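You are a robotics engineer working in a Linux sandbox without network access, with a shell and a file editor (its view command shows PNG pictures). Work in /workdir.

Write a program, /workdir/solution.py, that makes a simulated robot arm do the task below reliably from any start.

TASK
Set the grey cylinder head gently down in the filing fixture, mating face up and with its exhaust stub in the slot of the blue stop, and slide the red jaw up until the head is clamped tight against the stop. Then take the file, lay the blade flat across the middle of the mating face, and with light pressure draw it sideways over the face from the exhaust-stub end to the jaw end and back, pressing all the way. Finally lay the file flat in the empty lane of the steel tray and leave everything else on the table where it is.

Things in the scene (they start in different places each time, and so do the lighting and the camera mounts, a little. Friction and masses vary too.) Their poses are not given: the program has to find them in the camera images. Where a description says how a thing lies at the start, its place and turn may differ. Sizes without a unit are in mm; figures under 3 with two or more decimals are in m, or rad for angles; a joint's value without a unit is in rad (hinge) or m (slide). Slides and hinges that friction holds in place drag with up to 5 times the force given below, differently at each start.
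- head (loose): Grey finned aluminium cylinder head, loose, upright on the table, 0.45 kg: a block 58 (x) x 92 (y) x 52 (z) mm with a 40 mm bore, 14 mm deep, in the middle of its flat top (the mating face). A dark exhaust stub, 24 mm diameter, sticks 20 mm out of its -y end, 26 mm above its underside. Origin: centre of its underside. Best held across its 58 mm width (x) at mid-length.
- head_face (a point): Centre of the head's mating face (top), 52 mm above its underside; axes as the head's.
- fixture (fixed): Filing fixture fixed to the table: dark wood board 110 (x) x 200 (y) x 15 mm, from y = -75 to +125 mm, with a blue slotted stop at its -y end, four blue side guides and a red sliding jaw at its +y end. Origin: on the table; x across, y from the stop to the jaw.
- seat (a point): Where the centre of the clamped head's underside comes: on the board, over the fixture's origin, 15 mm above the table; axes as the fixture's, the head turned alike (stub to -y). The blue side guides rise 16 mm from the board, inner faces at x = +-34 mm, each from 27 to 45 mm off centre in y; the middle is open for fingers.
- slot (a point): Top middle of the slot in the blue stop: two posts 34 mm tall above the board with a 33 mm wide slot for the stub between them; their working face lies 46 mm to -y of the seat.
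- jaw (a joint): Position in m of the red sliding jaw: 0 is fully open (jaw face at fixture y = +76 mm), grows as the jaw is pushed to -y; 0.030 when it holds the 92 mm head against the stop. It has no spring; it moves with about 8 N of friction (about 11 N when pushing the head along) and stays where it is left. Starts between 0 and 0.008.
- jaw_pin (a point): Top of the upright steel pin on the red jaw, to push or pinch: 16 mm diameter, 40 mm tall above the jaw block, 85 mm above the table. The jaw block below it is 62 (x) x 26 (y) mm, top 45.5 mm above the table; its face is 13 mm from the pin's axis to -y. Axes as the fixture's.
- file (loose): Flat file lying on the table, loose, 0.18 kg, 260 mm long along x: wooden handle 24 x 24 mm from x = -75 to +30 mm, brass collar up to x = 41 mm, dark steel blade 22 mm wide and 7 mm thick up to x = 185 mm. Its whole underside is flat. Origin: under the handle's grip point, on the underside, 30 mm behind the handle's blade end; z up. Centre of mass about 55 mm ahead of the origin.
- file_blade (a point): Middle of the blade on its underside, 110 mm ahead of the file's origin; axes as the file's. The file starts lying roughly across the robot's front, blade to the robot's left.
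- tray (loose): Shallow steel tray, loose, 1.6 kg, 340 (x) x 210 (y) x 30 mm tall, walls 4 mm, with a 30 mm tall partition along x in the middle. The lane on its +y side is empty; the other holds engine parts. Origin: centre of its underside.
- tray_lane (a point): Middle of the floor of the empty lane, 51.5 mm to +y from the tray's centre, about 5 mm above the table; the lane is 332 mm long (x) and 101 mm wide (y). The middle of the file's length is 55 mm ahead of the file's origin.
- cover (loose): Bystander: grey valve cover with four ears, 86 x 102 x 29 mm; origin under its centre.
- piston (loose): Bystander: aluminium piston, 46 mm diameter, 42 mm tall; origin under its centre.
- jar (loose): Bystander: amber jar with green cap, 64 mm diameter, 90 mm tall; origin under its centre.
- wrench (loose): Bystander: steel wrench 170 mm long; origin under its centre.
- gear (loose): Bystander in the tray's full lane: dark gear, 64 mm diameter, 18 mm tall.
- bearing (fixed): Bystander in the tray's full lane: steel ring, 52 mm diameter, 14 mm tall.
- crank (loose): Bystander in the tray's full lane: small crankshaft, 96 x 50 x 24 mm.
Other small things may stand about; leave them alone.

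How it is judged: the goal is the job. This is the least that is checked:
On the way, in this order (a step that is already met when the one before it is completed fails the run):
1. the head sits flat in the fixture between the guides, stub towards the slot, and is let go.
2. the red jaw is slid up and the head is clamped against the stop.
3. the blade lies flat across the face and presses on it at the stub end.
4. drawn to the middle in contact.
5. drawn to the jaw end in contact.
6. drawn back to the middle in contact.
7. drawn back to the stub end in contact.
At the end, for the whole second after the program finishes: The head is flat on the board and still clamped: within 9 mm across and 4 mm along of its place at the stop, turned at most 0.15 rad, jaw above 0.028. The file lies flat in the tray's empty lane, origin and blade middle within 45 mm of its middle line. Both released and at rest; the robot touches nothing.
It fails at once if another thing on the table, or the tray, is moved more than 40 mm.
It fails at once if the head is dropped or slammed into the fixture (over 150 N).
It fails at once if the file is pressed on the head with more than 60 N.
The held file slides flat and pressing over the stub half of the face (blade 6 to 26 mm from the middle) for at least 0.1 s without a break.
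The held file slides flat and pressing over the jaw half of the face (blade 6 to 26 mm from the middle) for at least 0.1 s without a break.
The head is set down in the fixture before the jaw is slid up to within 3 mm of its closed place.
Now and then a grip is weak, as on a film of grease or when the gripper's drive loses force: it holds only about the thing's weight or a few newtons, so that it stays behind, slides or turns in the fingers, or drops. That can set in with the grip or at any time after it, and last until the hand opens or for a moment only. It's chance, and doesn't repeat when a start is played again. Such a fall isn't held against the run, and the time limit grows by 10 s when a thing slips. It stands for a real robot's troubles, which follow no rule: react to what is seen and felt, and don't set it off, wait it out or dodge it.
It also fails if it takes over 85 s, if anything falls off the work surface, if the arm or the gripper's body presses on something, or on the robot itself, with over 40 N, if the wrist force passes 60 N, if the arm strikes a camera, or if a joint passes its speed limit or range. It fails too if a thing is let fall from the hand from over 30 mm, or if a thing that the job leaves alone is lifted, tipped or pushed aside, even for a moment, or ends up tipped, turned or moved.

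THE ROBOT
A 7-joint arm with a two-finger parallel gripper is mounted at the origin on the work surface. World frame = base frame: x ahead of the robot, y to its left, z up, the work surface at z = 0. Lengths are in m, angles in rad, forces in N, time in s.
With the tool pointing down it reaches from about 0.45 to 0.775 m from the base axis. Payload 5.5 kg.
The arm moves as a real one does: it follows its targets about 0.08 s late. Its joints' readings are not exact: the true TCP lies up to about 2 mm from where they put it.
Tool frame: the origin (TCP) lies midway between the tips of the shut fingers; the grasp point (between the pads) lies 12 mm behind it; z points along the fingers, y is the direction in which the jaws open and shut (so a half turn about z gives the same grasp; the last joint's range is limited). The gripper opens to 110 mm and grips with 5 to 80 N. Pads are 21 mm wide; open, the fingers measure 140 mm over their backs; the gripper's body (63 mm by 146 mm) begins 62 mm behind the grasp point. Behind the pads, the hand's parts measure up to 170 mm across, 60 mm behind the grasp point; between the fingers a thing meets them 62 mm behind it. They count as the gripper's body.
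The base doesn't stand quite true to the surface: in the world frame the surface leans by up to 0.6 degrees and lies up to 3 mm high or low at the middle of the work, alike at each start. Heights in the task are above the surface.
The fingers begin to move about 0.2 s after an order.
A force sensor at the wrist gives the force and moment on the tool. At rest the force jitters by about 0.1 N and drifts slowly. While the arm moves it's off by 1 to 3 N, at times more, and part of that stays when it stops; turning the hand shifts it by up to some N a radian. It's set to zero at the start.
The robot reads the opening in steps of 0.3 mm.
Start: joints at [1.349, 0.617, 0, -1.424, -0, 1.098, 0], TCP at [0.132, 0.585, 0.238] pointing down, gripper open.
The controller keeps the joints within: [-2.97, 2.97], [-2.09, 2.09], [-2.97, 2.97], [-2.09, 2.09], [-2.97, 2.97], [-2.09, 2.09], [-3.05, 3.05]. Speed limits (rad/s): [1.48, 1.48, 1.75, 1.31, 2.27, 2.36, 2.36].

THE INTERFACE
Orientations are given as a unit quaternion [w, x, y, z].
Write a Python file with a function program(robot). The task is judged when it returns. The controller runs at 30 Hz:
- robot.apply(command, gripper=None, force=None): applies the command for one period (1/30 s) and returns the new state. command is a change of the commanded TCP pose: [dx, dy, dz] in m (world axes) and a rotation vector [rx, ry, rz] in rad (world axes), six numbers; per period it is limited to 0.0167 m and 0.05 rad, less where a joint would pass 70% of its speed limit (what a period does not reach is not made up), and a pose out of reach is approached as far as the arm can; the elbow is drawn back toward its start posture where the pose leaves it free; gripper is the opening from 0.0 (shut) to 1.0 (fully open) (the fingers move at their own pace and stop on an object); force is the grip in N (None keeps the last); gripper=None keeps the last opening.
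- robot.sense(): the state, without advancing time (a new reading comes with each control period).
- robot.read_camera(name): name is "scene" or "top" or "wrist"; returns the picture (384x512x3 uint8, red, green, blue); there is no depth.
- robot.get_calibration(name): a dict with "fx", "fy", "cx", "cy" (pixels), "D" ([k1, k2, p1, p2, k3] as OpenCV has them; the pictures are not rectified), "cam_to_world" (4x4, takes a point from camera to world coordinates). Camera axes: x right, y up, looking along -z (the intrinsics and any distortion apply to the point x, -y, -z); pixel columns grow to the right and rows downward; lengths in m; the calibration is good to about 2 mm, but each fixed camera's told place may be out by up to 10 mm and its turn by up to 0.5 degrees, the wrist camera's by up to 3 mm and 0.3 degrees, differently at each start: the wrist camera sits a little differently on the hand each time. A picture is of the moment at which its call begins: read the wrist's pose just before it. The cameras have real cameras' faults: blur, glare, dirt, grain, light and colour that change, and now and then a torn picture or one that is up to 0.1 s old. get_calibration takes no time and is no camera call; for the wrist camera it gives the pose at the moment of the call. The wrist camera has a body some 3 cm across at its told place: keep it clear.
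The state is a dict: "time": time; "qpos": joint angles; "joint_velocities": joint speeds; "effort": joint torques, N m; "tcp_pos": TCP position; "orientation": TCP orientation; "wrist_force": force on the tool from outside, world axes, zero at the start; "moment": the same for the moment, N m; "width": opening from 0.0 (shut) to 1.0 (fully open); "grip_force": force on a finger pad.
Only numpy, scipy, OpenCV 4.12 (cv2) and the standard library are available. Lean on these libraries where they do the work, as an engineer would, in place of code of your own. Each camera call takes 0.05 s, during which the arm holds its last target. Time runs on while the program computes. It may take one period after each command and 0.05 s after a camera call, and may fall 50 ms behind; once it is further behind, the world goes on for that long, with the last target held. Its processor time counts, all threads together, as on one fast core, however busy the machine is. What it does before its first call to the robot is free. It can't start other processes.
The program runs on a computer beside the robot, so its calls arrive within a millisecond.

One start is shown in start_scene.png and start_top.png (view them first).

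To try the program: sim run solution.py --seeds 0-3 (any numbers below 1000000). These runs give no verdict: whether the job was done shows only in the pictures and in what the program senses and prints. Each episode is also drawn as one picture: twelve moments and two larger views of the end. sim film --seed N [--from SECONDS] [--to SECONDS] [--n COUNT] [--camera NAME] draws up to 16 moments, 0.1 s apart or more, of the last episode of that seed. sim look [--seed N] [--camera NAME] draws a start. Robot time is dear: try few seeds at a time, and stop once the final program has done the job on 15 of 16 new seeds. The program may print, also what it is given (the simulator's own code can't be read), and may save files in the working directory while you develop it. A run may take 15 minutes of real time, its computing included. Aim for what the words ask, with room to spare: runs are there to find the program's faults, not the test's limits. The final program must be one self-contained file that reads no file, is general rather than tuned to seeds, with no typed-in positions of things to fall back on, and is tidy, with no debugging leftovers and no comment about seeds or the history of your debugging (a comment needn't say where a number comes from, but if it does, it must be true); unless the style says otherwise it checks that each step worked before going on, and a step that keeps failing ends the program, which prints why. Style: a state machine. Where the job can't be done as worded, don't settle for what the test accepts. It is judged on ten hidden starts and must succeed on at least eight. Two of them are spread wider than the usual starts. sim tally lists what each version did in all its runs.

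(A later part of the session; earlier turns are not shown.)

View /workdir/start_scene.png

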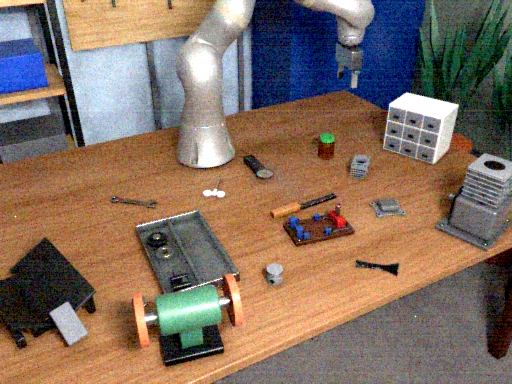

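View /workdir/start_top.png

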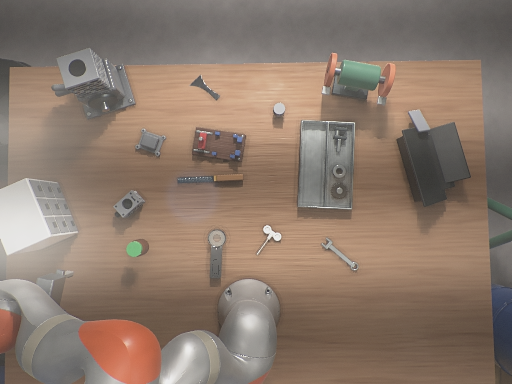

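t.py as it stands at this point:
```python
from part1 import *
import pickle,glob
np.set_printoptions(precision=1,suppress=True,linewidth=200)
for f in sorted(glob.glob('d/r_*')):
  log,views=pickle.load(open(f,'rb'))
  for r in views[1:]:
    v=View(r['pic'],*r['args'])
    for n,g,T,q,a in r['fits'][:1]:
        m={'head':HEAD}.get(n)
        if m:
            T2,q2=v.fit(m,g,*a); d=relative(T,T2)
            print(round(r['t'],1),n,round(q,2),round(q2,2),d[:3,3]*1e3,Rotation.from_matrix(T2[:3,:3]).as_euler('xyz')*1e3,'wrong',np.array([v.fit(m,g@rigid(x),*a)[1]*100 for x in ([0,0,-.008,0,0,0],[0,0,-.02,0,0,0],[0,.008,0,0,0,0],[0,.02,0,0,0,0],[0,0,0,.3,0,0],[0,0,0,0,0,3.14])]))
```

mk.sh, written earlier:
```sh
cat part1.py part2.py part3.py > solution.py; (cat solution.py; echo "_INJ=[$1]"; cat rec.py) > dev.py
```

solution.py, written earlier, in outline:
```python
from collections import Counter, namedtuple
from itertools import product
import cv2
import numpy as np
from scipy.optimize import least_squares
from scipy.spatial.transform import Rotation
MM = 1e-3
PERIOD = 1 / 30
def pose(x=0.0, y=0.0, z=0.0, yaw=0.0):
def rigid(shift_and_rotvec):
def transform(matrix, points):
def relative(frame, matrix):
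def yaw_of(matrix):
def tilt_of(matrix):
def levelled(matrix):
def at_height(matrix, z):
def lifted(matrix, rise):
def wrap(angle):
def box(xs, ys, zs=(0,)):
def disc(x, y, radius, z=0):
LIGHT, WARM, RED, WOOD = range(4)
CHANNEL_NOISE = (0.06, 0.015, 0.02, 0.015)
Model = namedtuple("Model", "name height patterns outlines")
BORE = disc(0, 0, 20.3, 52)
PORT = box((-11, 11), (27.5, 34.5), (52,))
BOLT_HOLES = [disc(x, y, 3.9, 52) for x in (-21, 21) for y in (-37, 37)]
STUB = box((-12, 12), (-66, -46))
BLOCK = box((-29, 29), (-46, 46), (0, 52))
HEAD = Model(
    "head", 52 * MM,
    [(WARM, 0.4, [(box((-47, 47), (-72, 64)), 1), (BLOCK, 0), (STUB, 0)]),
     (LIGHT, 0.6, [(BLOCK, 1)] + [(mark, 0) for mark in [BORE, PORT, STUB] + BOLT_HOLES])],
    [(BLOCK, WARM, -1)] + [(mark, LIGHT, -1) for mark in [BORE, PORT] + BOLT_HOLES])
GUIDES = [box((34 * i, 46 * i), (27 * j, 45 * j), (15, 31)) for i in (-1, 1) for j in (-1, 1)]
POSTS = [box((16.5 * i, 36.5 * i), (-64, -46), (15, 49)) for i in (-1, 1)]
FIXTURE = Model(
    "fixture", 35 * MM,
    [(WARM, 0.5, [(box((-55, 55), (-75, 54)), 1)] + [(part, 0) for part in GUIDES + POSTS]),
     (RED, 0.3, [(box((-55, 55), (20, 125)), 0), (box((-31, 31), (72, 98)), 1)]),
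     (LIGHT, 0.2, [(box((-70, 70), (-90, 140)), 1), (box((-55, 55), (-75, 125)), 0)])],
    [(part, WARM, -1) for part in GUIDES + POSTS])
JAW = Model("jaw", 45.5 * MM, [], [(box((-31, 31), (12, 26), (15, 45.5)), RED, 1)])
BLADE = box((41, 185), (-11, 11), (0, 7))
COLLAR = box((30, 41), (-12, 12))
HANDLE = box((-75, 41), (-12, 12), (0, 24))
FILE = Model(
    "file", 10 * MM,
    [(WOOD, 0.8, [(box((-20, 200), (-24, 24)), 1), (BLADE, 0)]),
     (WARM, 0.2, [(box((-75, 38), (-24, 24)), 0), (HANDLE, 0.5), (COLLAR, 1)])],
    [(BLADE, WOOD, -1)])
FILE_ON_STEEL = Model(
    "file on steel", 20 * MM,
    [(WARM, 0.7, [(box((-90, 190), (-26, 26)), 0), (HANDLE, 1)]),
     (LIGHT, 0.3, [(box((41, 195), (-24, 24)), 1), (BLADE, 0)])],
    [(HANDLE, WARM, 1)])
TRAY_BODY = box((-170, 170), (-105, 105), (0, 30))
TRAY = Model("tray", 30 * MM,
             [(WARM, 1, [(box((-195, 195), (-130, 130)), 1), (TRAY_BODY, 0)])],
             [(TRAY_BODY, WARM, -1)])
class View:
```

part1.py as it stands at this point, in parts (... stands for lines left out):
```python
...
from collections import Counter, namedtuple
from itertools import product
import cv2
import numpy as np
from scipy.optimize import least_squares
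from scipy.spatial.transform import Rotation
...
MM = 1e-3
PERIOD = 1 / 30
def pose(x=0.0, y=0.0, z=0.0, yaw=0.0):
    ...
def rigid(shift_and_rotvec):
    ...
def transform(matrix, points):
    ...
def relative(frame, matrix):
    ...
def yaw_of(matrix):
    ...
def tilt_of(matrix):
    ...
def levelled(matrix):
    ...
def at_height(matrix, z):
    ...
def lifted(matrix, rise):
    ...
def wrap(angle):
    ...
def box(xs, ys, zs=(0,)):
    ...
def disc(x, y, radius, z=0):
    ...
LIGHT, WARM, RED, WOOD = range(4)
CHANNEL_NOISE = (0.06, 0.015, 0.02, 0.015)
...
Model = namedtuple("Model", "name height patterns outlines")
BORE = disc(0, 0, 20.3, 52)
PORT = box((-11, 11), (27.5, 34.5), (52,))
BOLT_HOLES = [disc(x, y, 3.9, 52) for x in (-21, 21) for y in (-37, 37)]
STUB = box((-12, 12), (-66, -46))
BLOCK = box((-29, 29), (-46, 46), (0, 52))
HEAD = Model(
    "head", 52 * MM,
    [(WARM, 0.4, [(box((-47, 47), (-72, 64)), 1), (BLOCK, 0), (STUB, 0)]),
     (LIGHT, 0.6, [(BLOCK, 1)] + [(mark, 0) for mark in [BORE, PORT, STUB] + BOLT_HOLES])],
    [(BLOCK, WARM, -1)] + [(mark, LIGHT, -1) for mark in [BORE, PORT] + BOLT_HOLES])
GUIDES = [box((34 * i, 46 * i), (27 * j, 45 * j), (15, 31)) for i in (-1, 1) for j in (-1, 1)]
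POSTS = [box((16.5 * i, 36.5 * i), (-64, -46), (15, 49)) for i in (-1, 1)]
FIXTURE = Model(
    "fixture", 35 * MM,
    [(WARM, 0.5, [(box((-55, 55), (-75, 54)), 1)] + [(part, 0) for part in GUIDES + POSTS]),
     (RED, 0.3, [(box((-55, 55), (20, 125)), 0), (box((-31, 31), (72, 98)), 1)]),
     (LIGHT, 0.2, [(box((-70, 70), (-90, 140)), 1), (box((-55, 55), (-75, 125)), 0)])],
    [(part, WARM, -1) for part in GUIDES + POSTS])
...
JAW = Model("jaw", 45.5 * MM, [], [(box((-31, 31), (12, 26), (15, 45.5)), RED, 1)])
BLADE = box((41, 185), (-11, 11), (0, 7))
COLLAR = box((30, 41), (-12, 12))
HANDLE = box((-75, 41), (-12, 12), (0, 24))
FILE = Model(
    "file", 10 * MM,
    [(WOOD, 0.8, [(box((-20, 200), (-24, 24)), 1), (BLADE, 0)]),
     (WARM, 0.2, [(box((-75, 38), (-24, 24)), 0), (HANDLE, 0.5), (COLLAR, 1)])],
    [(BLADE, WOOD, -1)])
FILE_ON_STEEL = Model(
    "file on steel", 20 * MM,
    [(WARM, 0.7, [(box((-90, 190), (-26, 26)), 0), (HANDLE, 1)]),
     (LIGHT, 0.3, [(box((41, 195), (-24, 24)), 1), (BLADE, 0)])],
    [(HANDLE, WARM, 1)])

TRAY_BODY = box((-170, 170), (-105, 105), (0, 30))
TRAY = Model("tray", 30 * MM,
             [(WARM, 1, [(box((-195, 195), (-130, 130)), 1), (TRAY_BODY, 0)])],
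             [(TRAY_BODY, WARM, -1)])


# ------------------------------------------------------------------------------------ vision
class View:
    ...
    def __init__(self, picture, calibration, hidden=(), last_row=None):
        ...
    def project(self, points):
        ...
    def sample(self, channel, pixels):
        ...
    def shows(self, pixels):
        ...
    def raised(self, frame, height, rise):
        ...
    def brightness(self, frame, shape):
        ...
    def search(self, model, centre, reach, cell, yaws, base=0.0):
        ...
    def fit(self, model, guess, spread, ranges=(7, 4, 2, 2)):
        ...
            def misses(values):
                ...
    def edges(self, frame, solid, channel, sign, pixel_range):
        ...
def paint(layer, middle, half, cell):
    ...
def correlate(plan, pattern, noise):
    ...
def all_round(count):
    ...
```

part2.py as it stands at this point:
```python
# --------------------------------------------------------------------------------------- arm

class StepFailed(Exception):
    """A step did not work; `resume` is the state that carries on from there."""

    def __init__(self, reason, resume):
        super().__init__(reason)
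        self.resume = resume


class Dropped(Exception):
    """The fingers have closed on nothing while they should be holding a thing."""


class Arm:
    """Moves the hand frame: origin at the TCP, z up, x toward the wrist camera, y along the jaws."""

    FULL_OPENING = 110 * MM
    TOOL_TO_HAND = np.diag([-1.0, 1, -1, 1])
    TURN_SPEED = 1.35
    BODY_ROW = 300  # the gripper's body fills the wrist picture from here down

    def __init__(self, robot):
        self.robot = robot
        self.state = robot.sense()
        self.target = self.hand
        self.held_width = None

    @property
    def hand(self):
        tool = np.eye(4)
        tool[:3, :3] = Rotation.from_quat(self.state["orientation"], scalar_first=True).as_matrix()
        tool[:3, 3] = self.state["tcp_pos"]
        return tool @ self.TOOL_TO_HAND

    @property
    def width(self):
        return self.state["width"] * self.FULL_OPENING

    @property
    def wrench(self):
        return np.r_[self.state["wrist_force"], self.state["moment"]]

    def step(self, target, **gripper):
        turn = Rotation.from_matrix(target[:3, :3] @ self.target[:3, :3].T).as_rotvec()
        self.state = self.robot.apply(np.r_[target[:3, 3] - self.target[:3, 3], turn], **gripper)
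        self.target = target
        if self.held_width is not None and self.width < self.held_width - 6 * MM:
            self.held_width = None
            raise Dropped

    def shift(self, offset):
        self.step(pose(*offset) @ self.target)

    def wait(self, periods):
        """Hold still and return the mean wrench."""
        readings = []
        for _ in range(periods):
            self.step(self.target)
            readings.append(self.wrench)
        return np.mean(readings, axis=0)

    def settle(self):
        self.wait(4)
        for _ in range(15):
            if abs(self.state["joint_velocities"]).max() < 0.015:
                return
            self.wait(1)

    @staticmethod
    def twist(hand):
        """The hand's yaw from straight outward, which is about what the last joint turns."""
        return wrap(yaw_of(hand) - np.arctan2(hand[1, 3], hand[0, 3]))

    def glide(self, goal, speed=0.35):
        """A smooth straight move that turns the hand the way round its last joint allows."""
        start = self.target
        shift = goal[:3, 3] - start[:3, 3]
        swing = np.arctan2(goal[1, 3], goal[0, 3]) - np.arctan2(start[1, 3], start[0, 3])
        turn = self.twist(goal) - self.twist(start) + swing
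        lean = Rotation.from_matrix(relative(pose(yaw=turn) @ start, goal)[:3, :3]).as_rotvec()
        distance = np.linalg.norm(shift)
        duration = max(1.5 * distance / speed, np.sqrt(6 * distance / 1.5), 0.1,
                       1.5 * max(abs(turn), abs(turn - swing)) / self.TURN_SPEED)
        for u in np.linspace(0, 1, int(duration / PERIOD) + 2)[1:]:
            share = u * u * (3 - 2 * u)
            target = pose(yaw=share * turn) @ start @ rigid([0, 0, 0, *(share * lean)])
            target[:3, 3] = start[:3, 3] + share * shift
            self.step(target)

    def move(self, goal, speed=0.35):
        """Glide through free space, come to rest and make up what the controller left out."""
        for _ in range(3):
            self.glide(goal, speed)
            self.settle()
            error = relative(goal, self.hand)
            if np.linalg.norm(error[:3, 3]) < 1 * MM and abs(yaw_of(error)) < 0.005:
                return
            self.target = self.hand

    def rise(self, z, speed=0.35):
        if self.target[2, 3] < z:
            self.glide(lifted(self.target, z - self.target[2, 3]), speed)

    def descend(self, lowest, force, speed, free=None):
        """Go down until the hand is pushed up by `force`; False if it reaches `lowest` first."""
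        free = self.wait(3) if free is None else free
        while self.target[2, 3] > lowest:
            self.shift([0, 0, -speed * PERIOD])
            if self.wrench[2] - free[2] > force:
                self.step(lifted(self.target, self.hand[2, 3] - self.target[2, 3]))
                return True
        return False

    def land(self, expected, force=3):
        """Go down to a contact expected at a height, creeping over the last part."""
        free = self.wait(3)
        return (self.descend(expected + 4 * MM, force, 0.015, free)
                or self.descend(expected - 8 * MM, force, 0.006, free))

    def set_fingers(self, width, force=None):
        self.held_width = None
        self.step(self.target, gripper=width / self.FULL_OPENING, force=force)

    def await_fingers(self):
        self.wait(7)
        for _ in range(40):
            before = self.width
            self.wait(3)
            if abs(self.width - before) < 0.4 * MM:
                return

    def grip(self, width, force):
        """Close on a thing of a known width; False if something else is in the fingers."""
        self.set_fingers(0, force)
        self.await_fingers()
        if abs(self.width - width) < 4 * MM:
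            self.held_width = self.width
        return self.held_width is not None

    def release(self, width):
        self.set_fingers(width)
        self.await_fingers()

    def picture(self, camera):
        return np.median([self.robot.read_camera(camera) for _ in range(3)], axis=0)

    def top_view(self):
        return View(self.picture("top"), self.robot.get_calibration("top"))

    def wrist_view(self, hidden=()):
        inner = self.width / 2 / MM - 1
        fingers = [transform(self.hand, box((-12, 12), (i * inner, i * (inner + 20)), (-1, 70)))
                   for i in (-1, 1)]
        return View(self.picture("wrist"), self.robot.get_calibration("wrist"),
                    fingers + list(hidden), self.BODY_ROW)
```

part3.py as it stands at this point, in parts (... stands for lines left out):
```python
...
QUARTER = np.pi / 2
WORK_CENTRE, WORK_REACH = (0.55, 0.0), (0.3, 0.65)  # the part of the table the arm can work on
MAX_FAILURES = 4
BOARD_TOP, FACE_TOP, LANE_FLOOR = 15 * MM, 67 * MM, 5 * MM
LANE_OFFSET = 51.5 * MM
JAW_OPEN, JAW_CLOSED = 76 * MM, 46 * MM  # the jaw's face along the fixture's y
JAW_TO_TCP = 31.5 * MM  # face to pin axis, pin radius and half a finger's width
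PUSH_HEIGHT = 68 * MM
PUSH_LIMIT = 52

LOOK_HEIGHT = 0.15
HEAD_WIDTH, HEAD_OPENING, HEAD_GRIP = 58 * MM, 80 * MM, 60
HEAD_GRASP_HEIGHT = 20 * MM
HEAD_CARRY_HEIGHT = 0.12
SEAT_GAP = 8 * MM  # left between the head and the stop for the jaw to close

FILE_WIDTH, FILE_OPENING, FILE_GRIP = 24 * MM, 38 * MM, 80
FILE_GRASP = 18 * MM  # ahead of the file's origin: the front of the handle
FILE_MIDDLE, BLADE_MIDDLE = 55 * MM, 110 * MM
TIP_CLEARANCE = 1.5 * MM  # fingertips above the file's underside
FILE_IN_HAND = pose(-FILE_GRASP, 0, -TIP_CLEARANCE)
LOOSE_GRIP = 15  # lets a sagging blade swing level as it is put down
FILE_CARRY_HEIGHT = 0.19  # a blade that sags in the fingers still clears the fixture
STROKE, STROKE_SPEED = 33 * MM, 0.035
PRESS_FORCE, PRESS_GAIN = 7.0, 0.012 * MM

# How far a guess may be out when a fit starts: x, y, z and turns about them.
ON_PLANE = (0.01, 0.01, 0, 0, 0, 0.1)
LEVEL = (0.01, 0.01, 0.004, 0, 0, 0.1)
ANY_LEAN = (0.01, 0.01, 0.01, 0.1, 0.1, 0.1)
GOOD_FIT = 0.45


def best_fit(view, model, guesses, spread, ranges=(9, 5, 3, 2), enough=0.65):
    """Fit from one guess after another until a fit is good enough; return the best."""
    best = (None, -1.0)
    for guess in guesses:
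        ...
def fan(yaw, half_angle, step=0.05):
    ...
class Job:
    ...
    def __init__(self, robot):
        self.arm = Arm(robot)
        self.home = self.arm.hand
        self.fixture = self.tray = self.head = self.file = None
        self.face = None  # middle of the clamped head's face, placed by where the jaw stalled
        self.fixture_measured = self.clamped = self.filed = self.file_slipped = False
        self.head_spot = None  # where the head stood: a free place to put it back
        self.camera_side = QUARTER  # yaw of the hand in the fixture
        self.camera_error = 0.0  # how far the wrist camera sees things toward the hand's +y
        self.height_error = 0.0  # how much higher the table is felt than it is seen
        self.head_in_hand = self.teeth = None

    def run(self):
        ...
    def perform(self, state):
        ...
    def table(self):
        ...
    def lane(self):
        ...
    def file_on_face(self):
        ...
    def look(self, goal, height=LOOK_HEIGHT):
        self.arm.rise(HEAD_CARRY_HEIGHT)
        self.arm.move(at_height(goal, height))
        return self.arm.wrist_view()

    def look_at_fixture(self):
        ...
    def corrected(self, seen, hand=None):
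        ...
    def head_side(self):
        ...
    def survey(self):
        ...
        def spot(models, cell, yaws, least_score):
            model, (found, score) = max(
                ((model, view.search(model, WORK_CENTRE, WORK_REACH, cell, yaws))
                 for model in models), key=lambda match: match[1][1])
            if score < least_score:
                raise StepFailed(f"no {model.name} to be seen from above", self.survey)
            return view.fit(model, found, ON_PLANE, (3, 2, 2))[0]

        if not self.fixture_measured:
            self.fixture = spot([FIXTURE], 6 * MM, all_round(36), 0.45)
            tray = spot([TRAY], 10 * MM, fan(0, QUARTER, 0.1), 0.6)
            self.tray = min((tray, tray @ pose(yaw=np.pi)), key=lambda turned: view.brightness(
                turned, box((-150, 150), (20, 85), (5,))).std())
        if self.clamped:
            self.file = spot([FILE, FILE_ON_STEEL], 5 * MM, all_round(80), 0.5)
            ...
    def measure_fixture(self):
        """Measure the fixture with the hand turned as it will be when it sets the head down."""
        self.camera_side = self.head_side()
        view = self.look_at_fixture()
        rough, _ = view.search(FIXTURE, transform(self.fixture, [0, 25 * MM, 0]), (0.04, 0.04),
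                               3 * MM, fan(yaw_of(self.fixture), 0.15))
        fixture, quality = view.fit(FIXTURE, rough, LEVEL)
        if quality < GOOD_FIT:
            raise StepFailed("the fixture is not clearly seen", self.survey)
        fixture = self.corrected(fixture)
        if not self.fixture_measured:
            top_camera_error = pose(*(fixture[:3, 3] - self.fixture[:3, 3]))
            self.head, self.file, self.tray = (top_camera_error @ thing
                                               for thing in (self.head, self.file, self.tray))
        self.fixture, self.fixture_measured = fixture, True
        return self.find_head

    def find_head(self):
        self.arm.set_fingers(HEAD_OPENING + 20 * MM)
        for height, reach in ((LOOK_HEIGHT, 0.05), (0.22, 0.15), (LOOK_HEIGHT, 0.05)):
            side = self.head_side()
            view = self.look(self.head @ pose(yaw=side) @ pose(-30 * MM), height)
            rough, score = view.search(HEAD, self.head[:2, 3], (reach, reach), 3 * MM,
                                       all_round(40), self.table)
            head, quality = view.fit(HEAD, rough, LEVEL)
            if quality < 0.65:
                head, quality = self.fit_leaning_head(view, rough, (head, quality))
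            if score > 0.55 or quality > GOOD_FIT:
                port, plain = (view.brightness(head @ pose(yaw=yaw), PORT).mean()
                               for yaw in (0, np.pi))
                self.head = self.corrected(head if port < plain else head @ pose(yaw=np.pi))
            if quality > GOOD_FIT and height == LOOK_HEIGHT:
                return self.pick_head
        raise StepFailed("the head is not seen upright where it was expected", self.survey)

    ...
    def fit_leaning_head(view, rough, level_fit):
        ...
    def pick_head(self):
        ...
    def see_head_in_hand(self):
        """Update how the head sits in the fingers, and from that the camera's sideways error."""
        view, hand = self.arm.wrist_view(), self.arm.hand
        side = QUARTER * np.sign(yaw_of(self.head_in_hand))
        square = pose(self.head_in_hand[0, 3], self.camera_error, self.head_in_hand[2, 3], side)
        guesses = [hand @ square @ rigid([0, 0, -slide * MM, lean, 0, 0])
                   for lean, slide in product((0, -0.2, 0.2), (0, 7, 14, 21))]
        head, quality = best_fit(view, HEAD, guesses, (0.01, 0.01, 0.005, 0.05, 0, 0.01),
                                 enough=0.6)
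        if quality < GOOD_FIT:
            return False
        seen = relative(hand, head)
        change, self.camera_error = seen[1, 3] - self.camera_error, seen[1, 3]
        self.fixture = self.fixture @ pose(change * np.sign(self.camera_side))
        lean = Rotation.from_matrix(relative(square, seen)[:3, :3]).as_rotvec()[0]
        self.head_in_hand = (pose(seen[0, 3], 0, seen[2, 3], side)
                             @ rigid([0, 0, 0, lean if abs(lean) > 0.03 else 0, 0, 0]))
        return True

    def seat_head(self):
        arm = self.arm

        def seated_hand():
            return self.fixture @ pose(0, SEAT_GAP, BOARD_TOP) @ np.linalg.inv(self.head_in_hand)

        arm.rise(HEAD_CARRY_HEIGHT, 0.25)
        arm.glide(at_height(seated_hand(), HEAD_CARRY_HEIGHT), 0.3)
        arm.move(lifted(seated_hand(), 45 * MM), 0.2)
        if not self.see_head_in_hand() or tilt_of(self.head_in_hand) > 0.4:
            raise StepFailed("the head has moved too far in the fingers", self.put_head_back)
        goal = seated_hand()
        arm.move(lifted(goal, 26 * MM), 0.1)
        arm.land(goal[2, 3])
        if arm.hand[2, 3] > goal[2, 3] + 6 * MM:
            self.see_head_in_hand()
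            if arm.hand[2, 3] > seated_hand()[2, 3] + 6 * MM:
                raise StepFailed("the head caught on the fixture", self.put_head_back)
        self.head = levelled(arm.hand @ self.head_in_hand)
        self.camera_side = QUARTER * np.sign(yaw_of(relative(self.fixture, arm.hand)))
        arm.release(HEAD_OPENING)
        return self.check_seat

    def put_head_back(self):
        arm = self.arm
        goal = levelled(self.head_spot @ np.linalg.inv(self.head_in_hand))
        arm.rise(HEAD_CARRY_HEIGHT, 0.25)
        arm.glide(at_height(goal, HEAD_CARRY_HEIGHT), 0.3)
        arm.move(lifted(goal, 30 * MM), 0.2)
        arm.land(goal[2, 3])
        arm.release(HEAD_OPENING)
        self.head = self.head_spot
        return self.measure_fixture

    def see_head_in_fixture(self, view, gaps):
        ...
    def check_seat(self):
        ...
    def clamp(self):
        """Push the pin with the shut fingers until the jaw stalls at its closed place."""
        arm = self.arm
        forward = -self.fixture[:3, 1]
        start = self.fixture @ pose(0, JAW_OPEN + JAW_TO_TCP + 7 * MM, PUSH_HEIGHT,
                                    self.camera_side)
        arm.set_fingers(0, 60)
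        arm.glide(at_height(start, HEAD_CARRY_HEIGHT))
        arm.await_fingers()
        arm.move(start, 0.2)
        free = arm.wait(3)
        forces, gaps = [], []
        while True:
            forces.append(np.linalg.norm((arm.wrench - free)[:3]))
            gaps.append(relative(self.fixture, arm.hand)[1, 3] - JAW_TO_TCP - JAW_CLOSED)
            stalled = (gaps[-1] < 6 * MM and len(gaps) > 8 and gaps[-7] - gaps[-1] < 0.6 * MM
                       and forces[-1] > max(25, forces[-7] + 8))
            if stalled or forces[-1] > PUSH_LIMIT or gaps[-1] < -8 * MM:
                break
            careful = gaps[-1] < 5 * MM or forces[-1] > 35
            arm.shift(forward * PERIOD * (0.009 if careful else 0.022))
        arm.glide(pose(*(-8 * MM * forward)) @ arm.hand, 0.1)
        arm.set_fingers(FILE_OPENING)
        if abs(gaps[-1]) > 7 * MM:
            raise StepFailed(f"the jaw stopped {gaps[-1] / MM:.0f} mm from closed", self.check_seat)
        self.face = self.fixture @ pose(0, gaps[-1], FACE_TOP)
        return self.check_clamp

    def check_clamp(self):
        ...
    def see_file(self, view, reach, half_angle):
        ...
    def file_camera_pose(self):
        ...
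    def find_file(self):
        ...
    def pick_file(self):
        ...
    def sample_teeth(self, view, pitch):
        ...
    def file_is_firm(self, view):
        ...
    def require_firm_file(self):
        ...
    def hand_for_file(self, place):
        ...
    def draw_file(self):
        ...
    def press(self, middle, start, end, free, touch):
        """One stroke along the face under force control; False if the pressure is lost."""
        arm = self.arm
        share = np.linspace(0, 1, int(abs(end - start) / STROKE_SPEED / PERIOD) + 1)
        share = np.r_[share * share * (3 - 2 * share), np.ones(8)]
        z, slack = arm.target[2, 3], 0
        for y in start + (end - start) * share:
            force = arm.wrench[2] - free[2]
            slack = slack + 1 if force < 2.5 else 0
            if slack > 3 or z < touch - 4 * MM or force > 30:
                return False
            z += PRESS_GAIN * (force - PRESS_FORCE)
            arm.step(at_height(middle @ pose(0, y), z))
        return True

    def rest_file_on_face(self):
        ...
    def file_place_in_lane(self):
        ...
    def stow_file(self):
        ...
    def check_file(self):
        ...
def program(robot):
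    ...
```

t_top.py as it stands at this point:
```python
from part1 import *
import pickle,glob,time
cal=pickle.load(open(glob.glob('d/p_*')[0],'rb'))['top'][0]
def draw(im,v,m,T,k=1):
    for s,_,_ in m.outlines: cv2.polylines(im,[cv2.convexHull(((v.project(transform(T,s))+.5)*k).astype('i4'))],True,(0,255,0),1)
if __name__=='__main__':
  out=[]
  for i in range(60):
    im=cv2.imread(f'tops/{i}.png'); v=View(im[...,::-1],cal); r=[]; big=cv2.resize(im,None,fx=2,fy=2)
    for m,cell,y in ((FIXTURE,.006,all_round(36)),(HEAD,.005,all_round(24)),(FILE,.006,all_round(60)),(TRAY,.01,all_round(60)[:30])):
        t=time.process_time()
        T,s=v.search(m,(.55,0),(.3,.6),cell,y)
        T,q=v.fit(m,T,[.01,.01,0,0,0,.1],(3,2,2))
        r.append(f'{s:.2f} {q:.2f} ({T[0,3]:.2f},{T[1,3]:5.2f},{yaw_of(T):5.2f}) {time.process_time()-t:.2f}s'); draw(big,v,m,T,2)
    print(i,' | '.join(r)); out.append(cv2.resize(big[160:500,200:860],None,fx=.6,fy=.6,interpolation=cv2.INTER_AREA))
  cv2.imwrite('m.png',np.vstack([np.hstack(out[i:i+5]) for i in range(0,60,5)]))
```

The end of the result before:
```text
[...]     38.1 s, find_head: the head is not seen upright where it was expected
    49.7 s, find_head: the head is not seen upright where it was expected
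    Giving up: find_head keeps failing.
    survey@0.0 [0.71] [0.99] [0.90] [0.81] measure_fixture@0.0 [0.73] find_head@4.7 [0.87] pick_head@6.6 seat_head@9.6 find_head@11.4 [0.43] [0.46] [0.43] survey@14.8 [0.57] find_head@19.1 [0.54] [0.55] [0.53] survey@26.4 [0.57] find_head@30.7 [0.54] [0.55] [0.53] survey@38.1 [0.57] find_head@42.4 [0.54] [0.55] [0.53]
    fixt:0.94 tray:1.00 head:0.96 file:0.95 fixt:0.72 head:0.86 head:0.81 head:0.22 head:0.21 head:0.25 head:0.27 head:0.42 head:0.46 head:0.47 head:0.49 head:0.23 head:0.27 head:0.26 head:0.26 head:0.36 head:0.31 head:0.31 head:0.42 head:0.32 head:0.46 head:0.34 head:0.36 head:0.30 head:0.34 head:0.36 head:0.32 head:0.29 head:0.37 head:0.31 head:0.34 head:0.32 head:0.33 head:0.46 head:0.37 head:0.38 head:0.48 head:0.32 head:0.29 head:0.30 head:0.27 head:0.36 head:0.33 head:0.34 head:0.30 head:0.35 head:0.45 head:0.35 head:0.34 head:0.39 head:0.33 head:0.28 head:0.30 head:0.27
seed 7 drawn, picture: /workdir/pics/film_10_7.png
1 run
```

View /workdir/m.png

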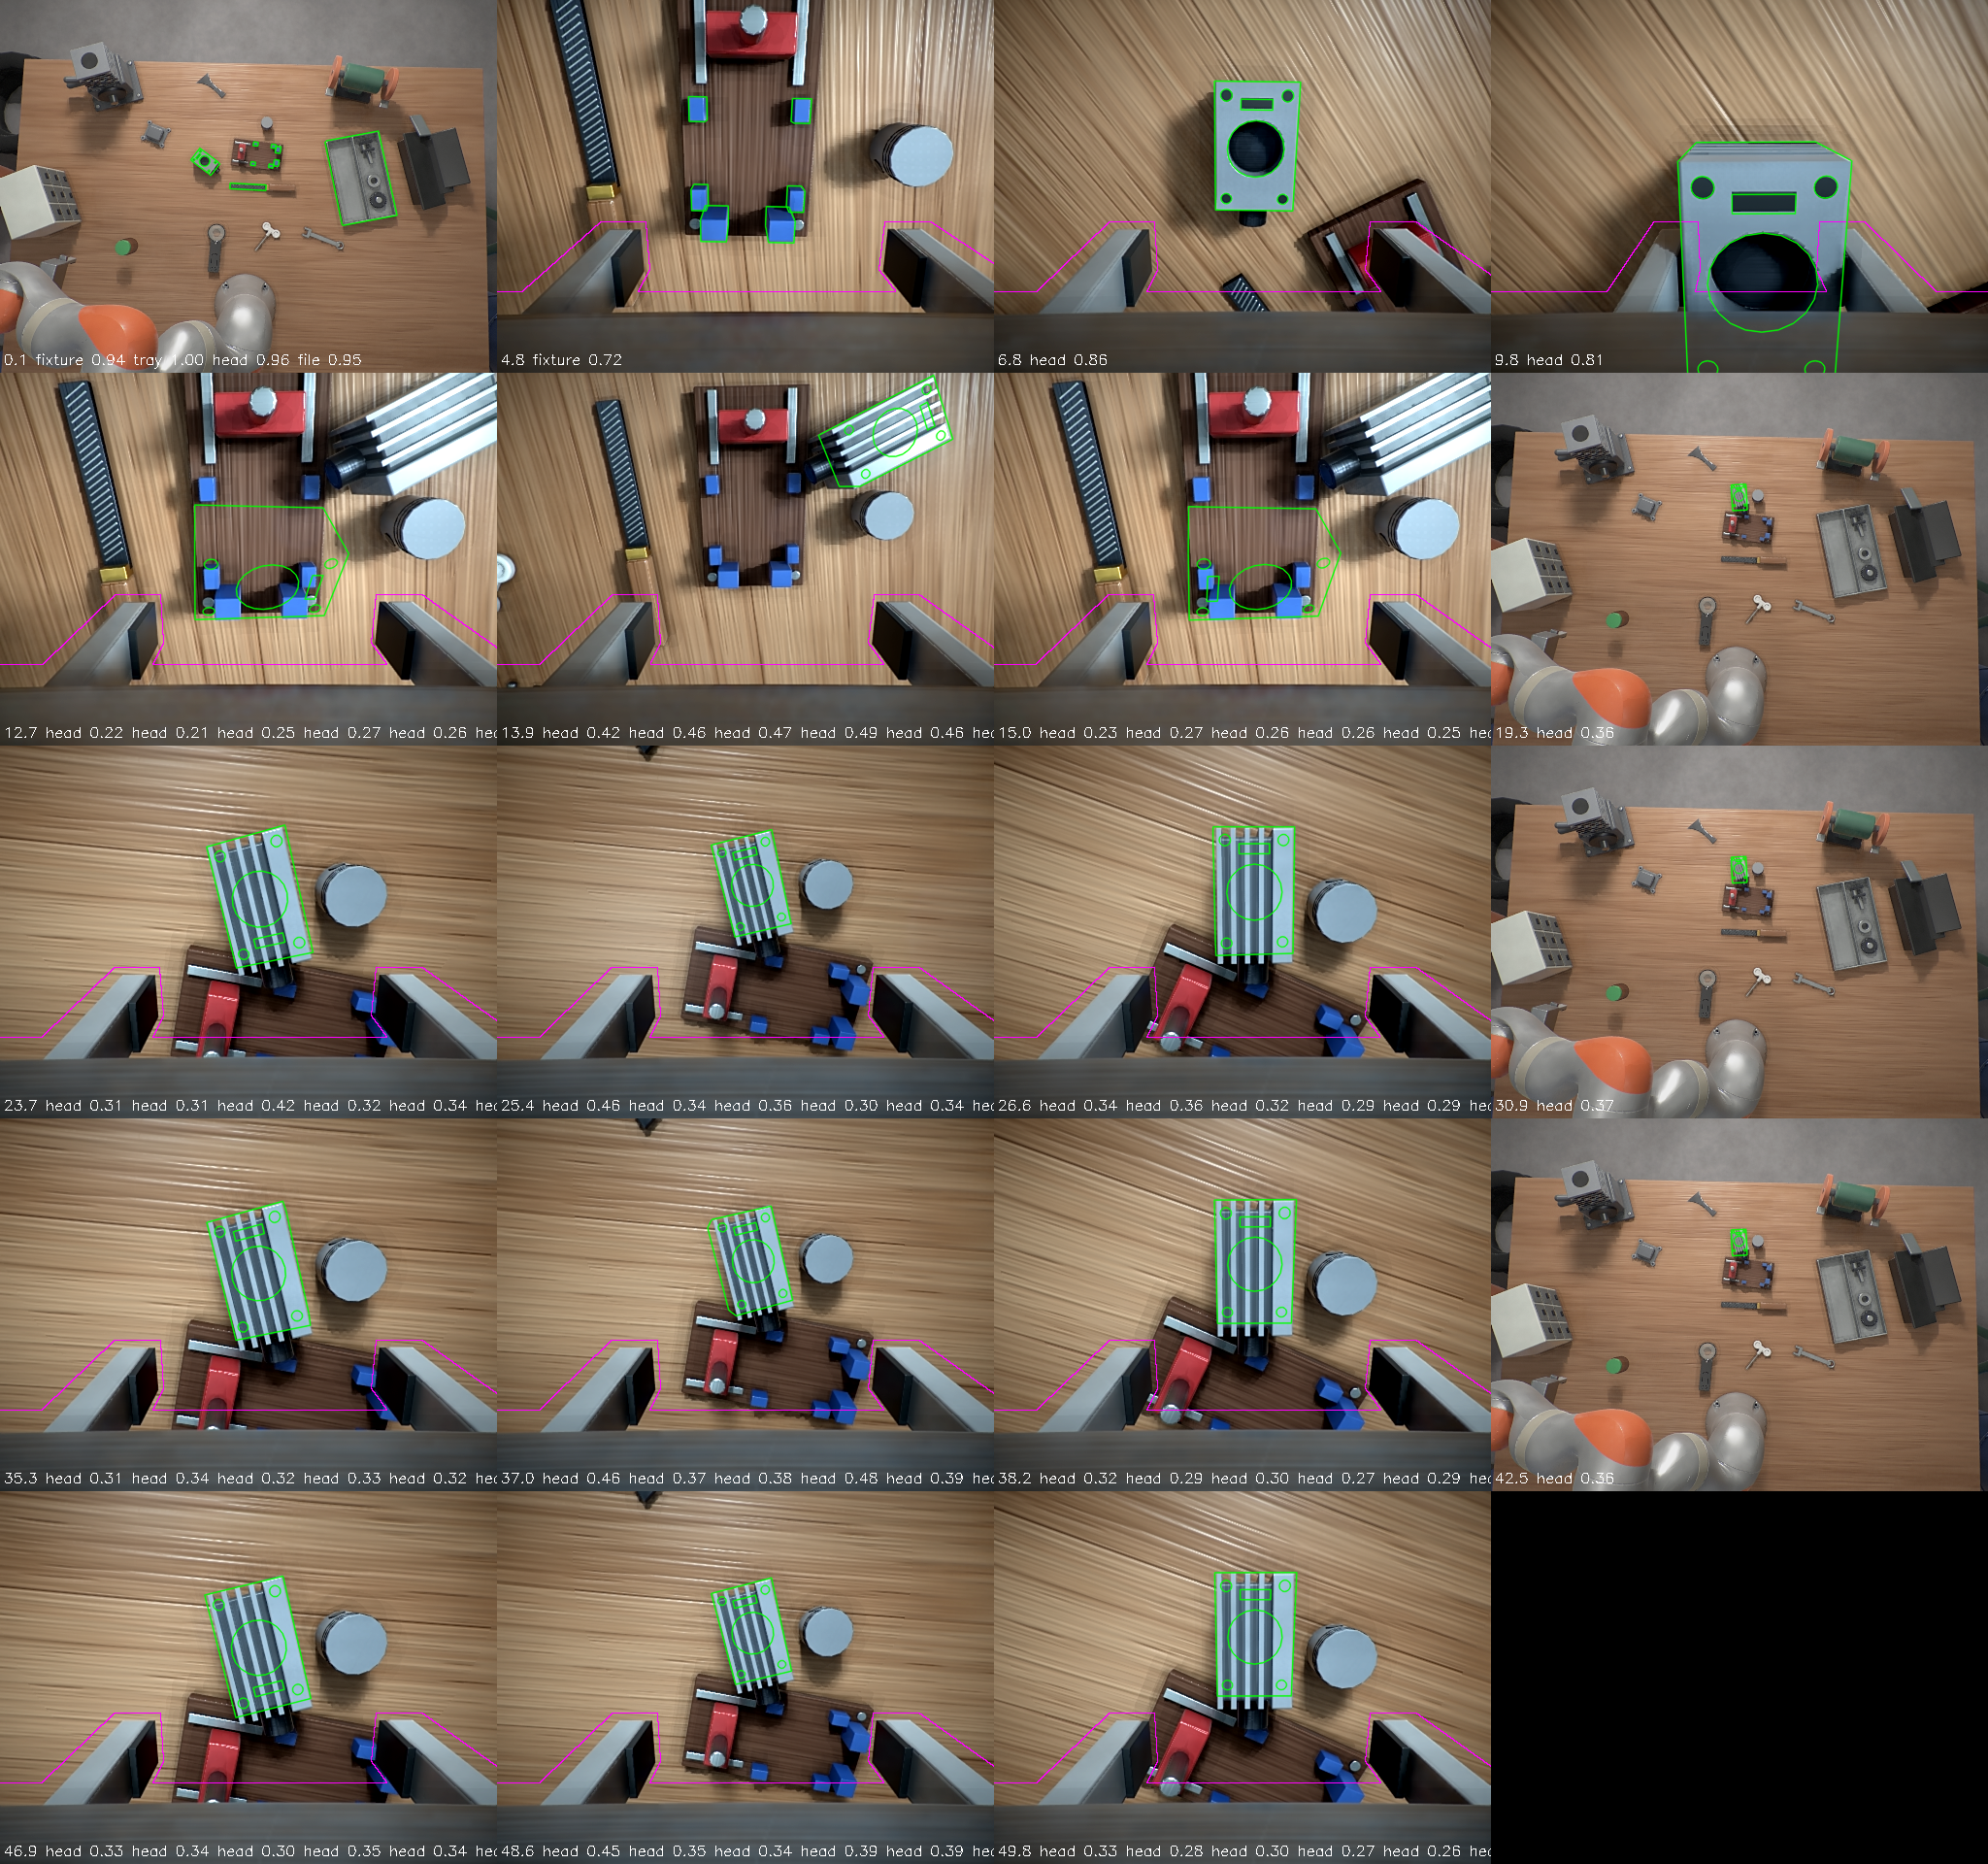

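```bash
cd /workdir; python3 - <<'E'
s=open('part1.py').read()
s=s.replace('''TRAY_BODY =''','''JAR = Model("jar", 90 * MM, [(RED, 1, [(disc(0, 0, 46), 1), (disc(0, 0, 32), 0)])], [])

TRAY_BODY =''')
open('part1.py','w').write(s)
s=open('part2.py').read()
a=s.index("    def glide"); b=s.index("    def move")
s=s[:a]+'''    def turns(self, start, goal):
        """The hand's turn the way round that the last joint allows, and that joint's share."""
        swing = np.arctan2(goal[1, 3], goal[0, 3]) - np.arctan2(start[1, 3], start[0, 3])
        twist = self.twist(goal) - self.twist(start)
        return twist + swing, twist

    def path(self, start, goal, shares, via=None):
        """Poses along a straight line, or along a curve drawn toward the point `via`."""
        a, b = start[:3, 3], goal[:3, 3]
        via = (a + b) / 2 if via is None else via
        turn, _ = self.turns(start, goal)
        lean = Rotation.from_matrix(relative(pose(yaw=turn) @ start, goal)[:3, :3]).as_rotvec()
        for share in shares:
            hand = pose(yaw=share * turn) @ start @ rigid([0, 0, 0, *(share * lean)])
            hand[:3, 3] = (1 - share) ** 2 * a + 2 * share * (1 - share) * via + share ** 2 * b
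            yield hand

    def glide(self, goal, speed=0.35, via=None):
        """Follow a path with a smooth start and stop."""
        start = self.target
        corners = [start[:3, 3], *([] if via is None else [via]), goal[:3, 3]]
        distance = np.linalg.norm(np.diff(corners, axis=0), axis=1).sum()
        duration = max(1.5 * distance / speed, np.sqrt(6 * distance / self.ACCELERATION), 0.1,
                       1.5 * np.abs(self.turns(start, goal)).max() / self.TURN_SPEED)
        for hand in self.path(start, goal, eased(duration), via):
            self.step(hand)

'''+s[b:]
s=s.replace("    TURN_SPEED = 1.35\n","    TURN_SPEED = 1.4\n    ACCELERATION = 1.5\n")
s=s.replace('''class Arm:''','''def eased(duration):
    """Shares of a move, one per control period, that rise smoothly to 1."""
    time = np.linspace(0, 1, int(duration / PERIOD) + 2)[1:]
    return time * time * (3 - 2 * time)


class Arm:''')
s=s.replace('''    def move(self, goal, speed=0.35):''','''    def move(self, goal, speed=0.35, via=None):''').replace('''            self.glide(goal, speed)
            self.settle()''','''            self.glide(goal, speed, via)
            self.settle()''').replace('''            self.target = self.hand

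    def rise''','''            self.target, via = self.hand, None

    def rise''')
open('part2.py','w').write(s)
s=open('part3.py').read()
s=s.replace('''        share = np.linspace(0, 1, int(abs(end - start) / STROKE_SPEED / PERIOD) + 1)
        share = np.r_[share * share * (3 - 2 * share), np.ones(8)]
''','''        share = np.r_[eased(abs(end - start) / STROKE_SPEED), np.ones(7)]
''')
s=s.replace("HEAD_CARRY_HEIGHT = 0.12\n","HEAD_CARRY_HEIGHT = 0.075  # clears all but the jaw's pin and the jar\n").replace("LOOK_HEIGHT = 0.15\n","LOOK_HEIGHT, CLEAR_HEIGHT = 0.15, 0.125\n")
s=s.replace("self.arm.rise(HEAD_CARRY_HEIGHT)\n","self.arm.rise(CLEAR_HEIGHT)\n").replace("at_height(start, HEAD_CARRY_HEIGHT)","at_height(start, CLEAR_HEIGHT)")
s=s.replace('''        arm.rise(HEAD_CARRY_HEIGHT, 0.25)
        arm.glide(at_height(seated_hand(), HEAD_CARRY_HEIGHT), 0.3)
        arm.move(lifted(seated_hand(), 45 * MM), 0.2)
''','''        self.carry_head(seated_hand())
''').replace('''        arm.rise(HEAD_CARRY_HEIGHT, 0.25)
        arm.glide(at_height(goal, HEAD_CARRY_HEIGHT), 0.3)
        arm.move(lifted(goal, 30 * MM), 0.2)
''','''        self.carry_head(goal)
        arm.move(lifted(goal, 30 * MM), 0.2)
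''').replace("arm.move(lifted(goal, 26 * MM), 0.1)","arm.move(lifted(goal, 24 * MM), 0.1)")
s=s.replace('''    def seat_head(self):''','''    def carry_head(self, goal):
        """Carry the head to above `goal`: low and round the jaw's pin if that way is free."""
        arm = self.arm
        height = self.table + HEAD_CARRY_HEIGHT
        start, end = at_height(arm.target, height), at_height(goal, height)
        passes_jaw = max(relative(self.fixture, hand)[1, 3] for hand in (start, end)) > 0.06
        via = transform(self.fixture, [-0.2, 0.05, HEAD_CARRY_HEIGHT]) if passes_jaw else None
        obstacles = ((self.fixture @ pose(0, 85 * MM), 18 * MM), (self.jar, 47 * MM))
        for hand, (centre, radius) in product(arm.path(start, end, eased(1), via), obstacles):
            point = relative(hand @ self.head_in_hand, centre)[:2, 3]
            if np.linalg.norm(point - np.clip(point, *HELD_HEAD_BOUNDS)) < radius:
                height, via = self.table + CLEAR_HEIGHT, None
                break
        arm.rise(height, 0.25)
        arm.move(at_height(goal, height), 0.35, via)
        if height > end[2, 3]:
            arm.move(end, 0.2)

    def seat_head(self):''')
s=s.replace("SEAT_GAP = 8","HELD_HEAD_BOUNDS = np.array([(-44, -66), (44, 46)]) * MM  # with its stub and the fingers\nSEAT_GAP = 8")
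s=s.replace("self.fixture = self.tray = self.head = self.file = None","self.fixture = self.tray = self.jar = self.head = self.file = None")
s=s.replace('''(5,))).std())
''','''(5,))).std())
            self.jar, _ = view.search(JAR, (0.45, 0.0), (0.35, 0.65), 5 * MM, [0])
''')
s=s.replace('''            self.head, self.file, self.tray = (top_camera_error @ thing
                                               for thing in (self.head, self.file, self.tray))''','''            self.head, self.file, self.tray, self.jar = (
                top_camera_error @ thing for thing in (self.head, self.file, self.tray, self.jar))''')
s=s.replace("if score > 0.55 or quality > GOOD_FIT:","if score > 0.6 or quality > GOOD_HEAD_FIT:").replace("if quality > GOOD_FIT and height == LOOK_HEIGHT","if quality > GOOD_HEAD_FIT and height == LOOK_HEIGHT").replace("GOOD_FIT = 0.45","GOOD_FIT, GOOD_HEAD_FIT = 0.45, 0.55")
s=s.replace('''                                 enough=0.6)
        if quality < GOOD_FIT:''','''                                 enough=0.68)
        if quality < GOOD_HEAD_FIT:''')
open('part3.py','w').write(s)
E
sh mk.sh; cat > t.py <<'E'
from solution import *
import pickle,glob
cal=pickle.load(open(glob.glob('d/p_*')[0],'rb'))['top'][0]
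class A(Arm):
    def __init__(s): pass
    def rise(s,z,*a): s.z=z
    def move(s,*a): pass
hi=[];J=[]
for i in range(160):
    v=View(cv2.imread(f'tops/{i}.png')[...,::-1],cal); j=Job.__new__(Job); j.arm=A()
    f=lambda m,c,y: v.fit(m,v.search(m,WORK_CENTRE,WORK_REACH,c,y)[0],ON_PLANE,(3,2,2))[0]
    j.fixture=f(FIXTURE,.006,all_round(36)); j.head=f(HEAD,.005,all_round(24)); j.jar,s=v.search(JAR,(.45,0),(.35,.65),.005,[0]); J.append([*j.jar[:2,3],s])
    g=j.head@pose(0,0,.02,j.head_side()); j.arm.target=g; j.head_in_hand=relative(g,j.head)
    j.carry_head(j.fixture@pose(0,.008,.015)@np.linalg.inv(j.head_in_hand))
    if j.arm.z>.1: hi.append((i,np.linalg.norm(j.jar[:2,3]-j.head[:2,3]).round(2),relative(j.fixture,j.head)[:2,3].round(2)))
print(hi,np.min(J,0),np.max(J,0))
E
OMP_NUM_THREADS=1 python3 t.py
sh mk.sh "('seat_head',1.4,3,.3),('draw_file',8.5,None,99)"; sim run dev.py --seeds 7; python3 show.py $(ls -t d/r_* | head -1)
```

View /workdir/m.png

```text
[(1, np.float64(0.27), array([-0.1 ,  0.25])), (2, np.float64(0.36), array([-0.01,  0.33])), (4, np.float64(0.12), array([-0.26,  0.28])), (5, np.float64(0.34), array([-0.11,  0.24])), (6, np.float64(0.21), array([-0.22,  0.38])), (9, np.float64(0.14), array([-0.16,  0.37])), (10, np.float64(0.29), array([-0.22,  0.42])), (12, np.float64(0.15), array([-0.34,  0.44])), (13, np.float64(0.25), array([-0.19,  0.3 ])), (15, np.float64(0.27), array([-0.13,  0.18])), (16, np.float64(0.19), array([-0.21,  0.48])), (17, np.float64(0.22), array([-0.16,  0.42])), (19, np.float64(0.28), array([-0.09,  0.35])), (21, np.float64(0.32), array([-0.13,  0.28])), (22, np.float64(0.32), array([-0.08,  0.46])), (24, np.float64(0.16), array([-0.28,  0.37])), (25, np.float64(0.17), array([-0.23,  0.42])), (26, np.float64(0.23), array([-0.11,  0.41])), (27, np.float64(0.25), array([-0.06,  0.28])), (28, np.float64(0.24), array([-0.15,  0.32])), (29, np.float64(0.32), array([-0.14,  0.41])), (31, np.float64(0.18), array([-0.31,  0.19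])), (35, np.float64(0.25), array([-0.05,  0.32])), (37, np.float64(0.16), array([-0.18,  0.17])), (38, np.float64(0.16), array([-0.29,  0.3 ])), (39, np.float64(0.21), array([-0.21,  0.31])), (42, np.float64(0.13), array([-0.23,  0.44])), (43, np.float64(0.24), array([-0.13,  0.3 ])), (44, np.float64(0.22), array([-0.09,  0.3 ])), (47, np.float64(0.23), array([-0.17,  0.38])), (48, np.float64(0.24), array([-0.08,  0.55])), (49, np.float64(0.13), array([-0.27,  0.3 ])), (51, np.float64(0.33), array([-0.09,  0.28])), (53, np.float64(0.19), array([-0.11,  0.41])), (54, np.float64(0.14), array([-0.22,  0.31])), (55, np.float64(0.21), array([-0.24,  0.2 ])), (56, np.float64(0.24), array([-0.16,  0.2 ])), (58, np.float64(0.36), array([-0.14,  0.29])), (60, np.float64(0.28), array([0.18, 0.48])), (61, np.float64(0.19), array([-0.2 ,  0.47])), (63, np.float64(0.21), array([-0.05,  0.39])), (66, np.float64(0.22), array([-0.01,  0.25])), (67, np.float64(0.15), array([-0.15,  0.29])), (70, np.float64(0.2), array([-0.14,  0.25])), (71, np.float64(0.3), array([-0.04,  0.39])), (72, np.float64(0.18), array([-0.23,  0.38])), (74, np.float64(0.2), array([-0.17,  0.35])), (75, np.float64(0.26), array([-0.07,  0.5 ])), (76, np.float64(0.27), array([-0.03,  0.32])), (78, np.float64(0.24), array([-0.2 ,  0.29])), (79, np.float64(0.17), array([-0.25,  0.34])), (80, np.float64(0.11), array([-0.25,  0.49])), (86, np.float64(0.37), array([-0.06,  0.27])), (89, np.float64(0.24), array([-0.17,  0.21])), (92, np.float64(0.15), array([-0.28,  0.39])), (94, np.float64(0.2), array([-0.31,  0.07])), (95, np.float64(0.23), array([-0.31,  0.31])), (97, np.float64(0.34), array([0.03, 0.42])), (98, np.float64(0.26), array([-0.15,  0.16])), (99, np.float64(0.3), array([0.15, 0.33])), (100, np.float64(0.25), array([-0.22,  0.39])), (101, np.float64(0.12), array([-0.09,  0.29])), (102, np.float64(0.17), array([-0.23,  0.23])), (103, np.float64(0.28), array([0. , 0.3])), (105, np.float64(0.26), array([-0.14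,  0.28])), (106, np.float64(0.17), array([-0.23,  0.3 ])), (107, np.float64(0.18), array([-0.2 ,  0.31])), (108, np.float64(0.24), array([-0.22,  0.17])), (109, np.float64(0.24), array([-0.1 ,  0.22])), (113, np.float64(0.38), array([0.01, 0.24])), (115, np.float64(0.33), array([0.04, 0.26])), (117, np.float64(0.16), array([-0.14,  0.41])), (120, np.float64(0.23), array([-0.19,  0.33])), (121, np.float64(0.18), array([-0.04,  0.43])), (122, np.float64(0.11), array([-0.32,  0.35])), (123, np.float64(0.13), array([-0.32,  0.31])), (124, np.float64(0.35), array([-0.02,  0.25])), (125, np.float64(0.39), array([-0.14,  0.27])), (126, np.float64(0.34), array([0.01, 0.26])), (128, np.float64(0.18), array([-0.22,  0.41])), (131, np.float64(0.21), array([-0.11,  0.25])), (132, np.float64(0.29), array([-0.07,  0.26])), (133, np.float64(0.26), array([-0.09,  0.48])), (134, np.float64(0.2), array([-0.2 ,  0.38])), (135, np.float64(0.16), array([-0.2,  0.4])), (136, np.float64(0.25), array([-0.14,  0.45])), (137, np.float64(0.19), array([-0.17,  0.32])), (138, np.float64(0.22), array([-0.22,  0.15])), (141, np.float64(0.29), array([-0.21,  0.35])), (142, np.float64(0.32), array([0.01, 0.29])), (144, np.float64(0.28), array([-0.22,  0.33])), (145, np.float64(0.18), array([-0.24,  0.33])), (146, np.float64(0.2), array([-0.29,  0.18])), (147, np.float64(0.2), array([-0.28,  0.23])), (149, np.float64(0.3), array([-0.03,  0.35])), (151, np.float64(0.29), array([-0.06,  0.33])), (153, np.float64(0.21), array([-0.16,  0.43])), (154, np.float64(0.26), array([-0.07,  0.34])), (155, np.float64(0.25), array([-0.15,  0.43])), (156, np.float64(0.18), array([-0.3 ,  0.26])), (158, np.float64(0.23), array([-0.15,  0.33]))] [0.225      0.3        0.86158913] [0.37       0.465      0.94400787]
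seed 7: stopped at 15.01 s: the force at the wrist passed 60 N (15.01 s, 0.97 s of it while the program computed)
  peaks (forces smoothed over 0.04 s; joint_speed as a share of its limit): {'wrist_N': 67.76, 'joint_speed': 0.54}
  printed:
    d/r_1799218433_366012.pkl
    INJECT 11.07 3 0.3
    11.7 s, seat_head: the head slipped out of the hand
    survey@0.0 [0.71] [0.99] [0.92] [0.90] [0.81] measure_fixture@0.0 [0.74] find_head@4.7 [0.87] pick_head@6.6 seat_head@9.7 find_head@11.7 [0.64] pick_head@13.2
    fixt:0.94 tray:1.00 head:0.96 file:0.95 fixt:0.71 head:0.86 head:0.81 head:0.56 head:0.59 head:0.54 head:0.44
seed 7 drawn, picture: /workdir/pics/film_11_7.png
1 run
```

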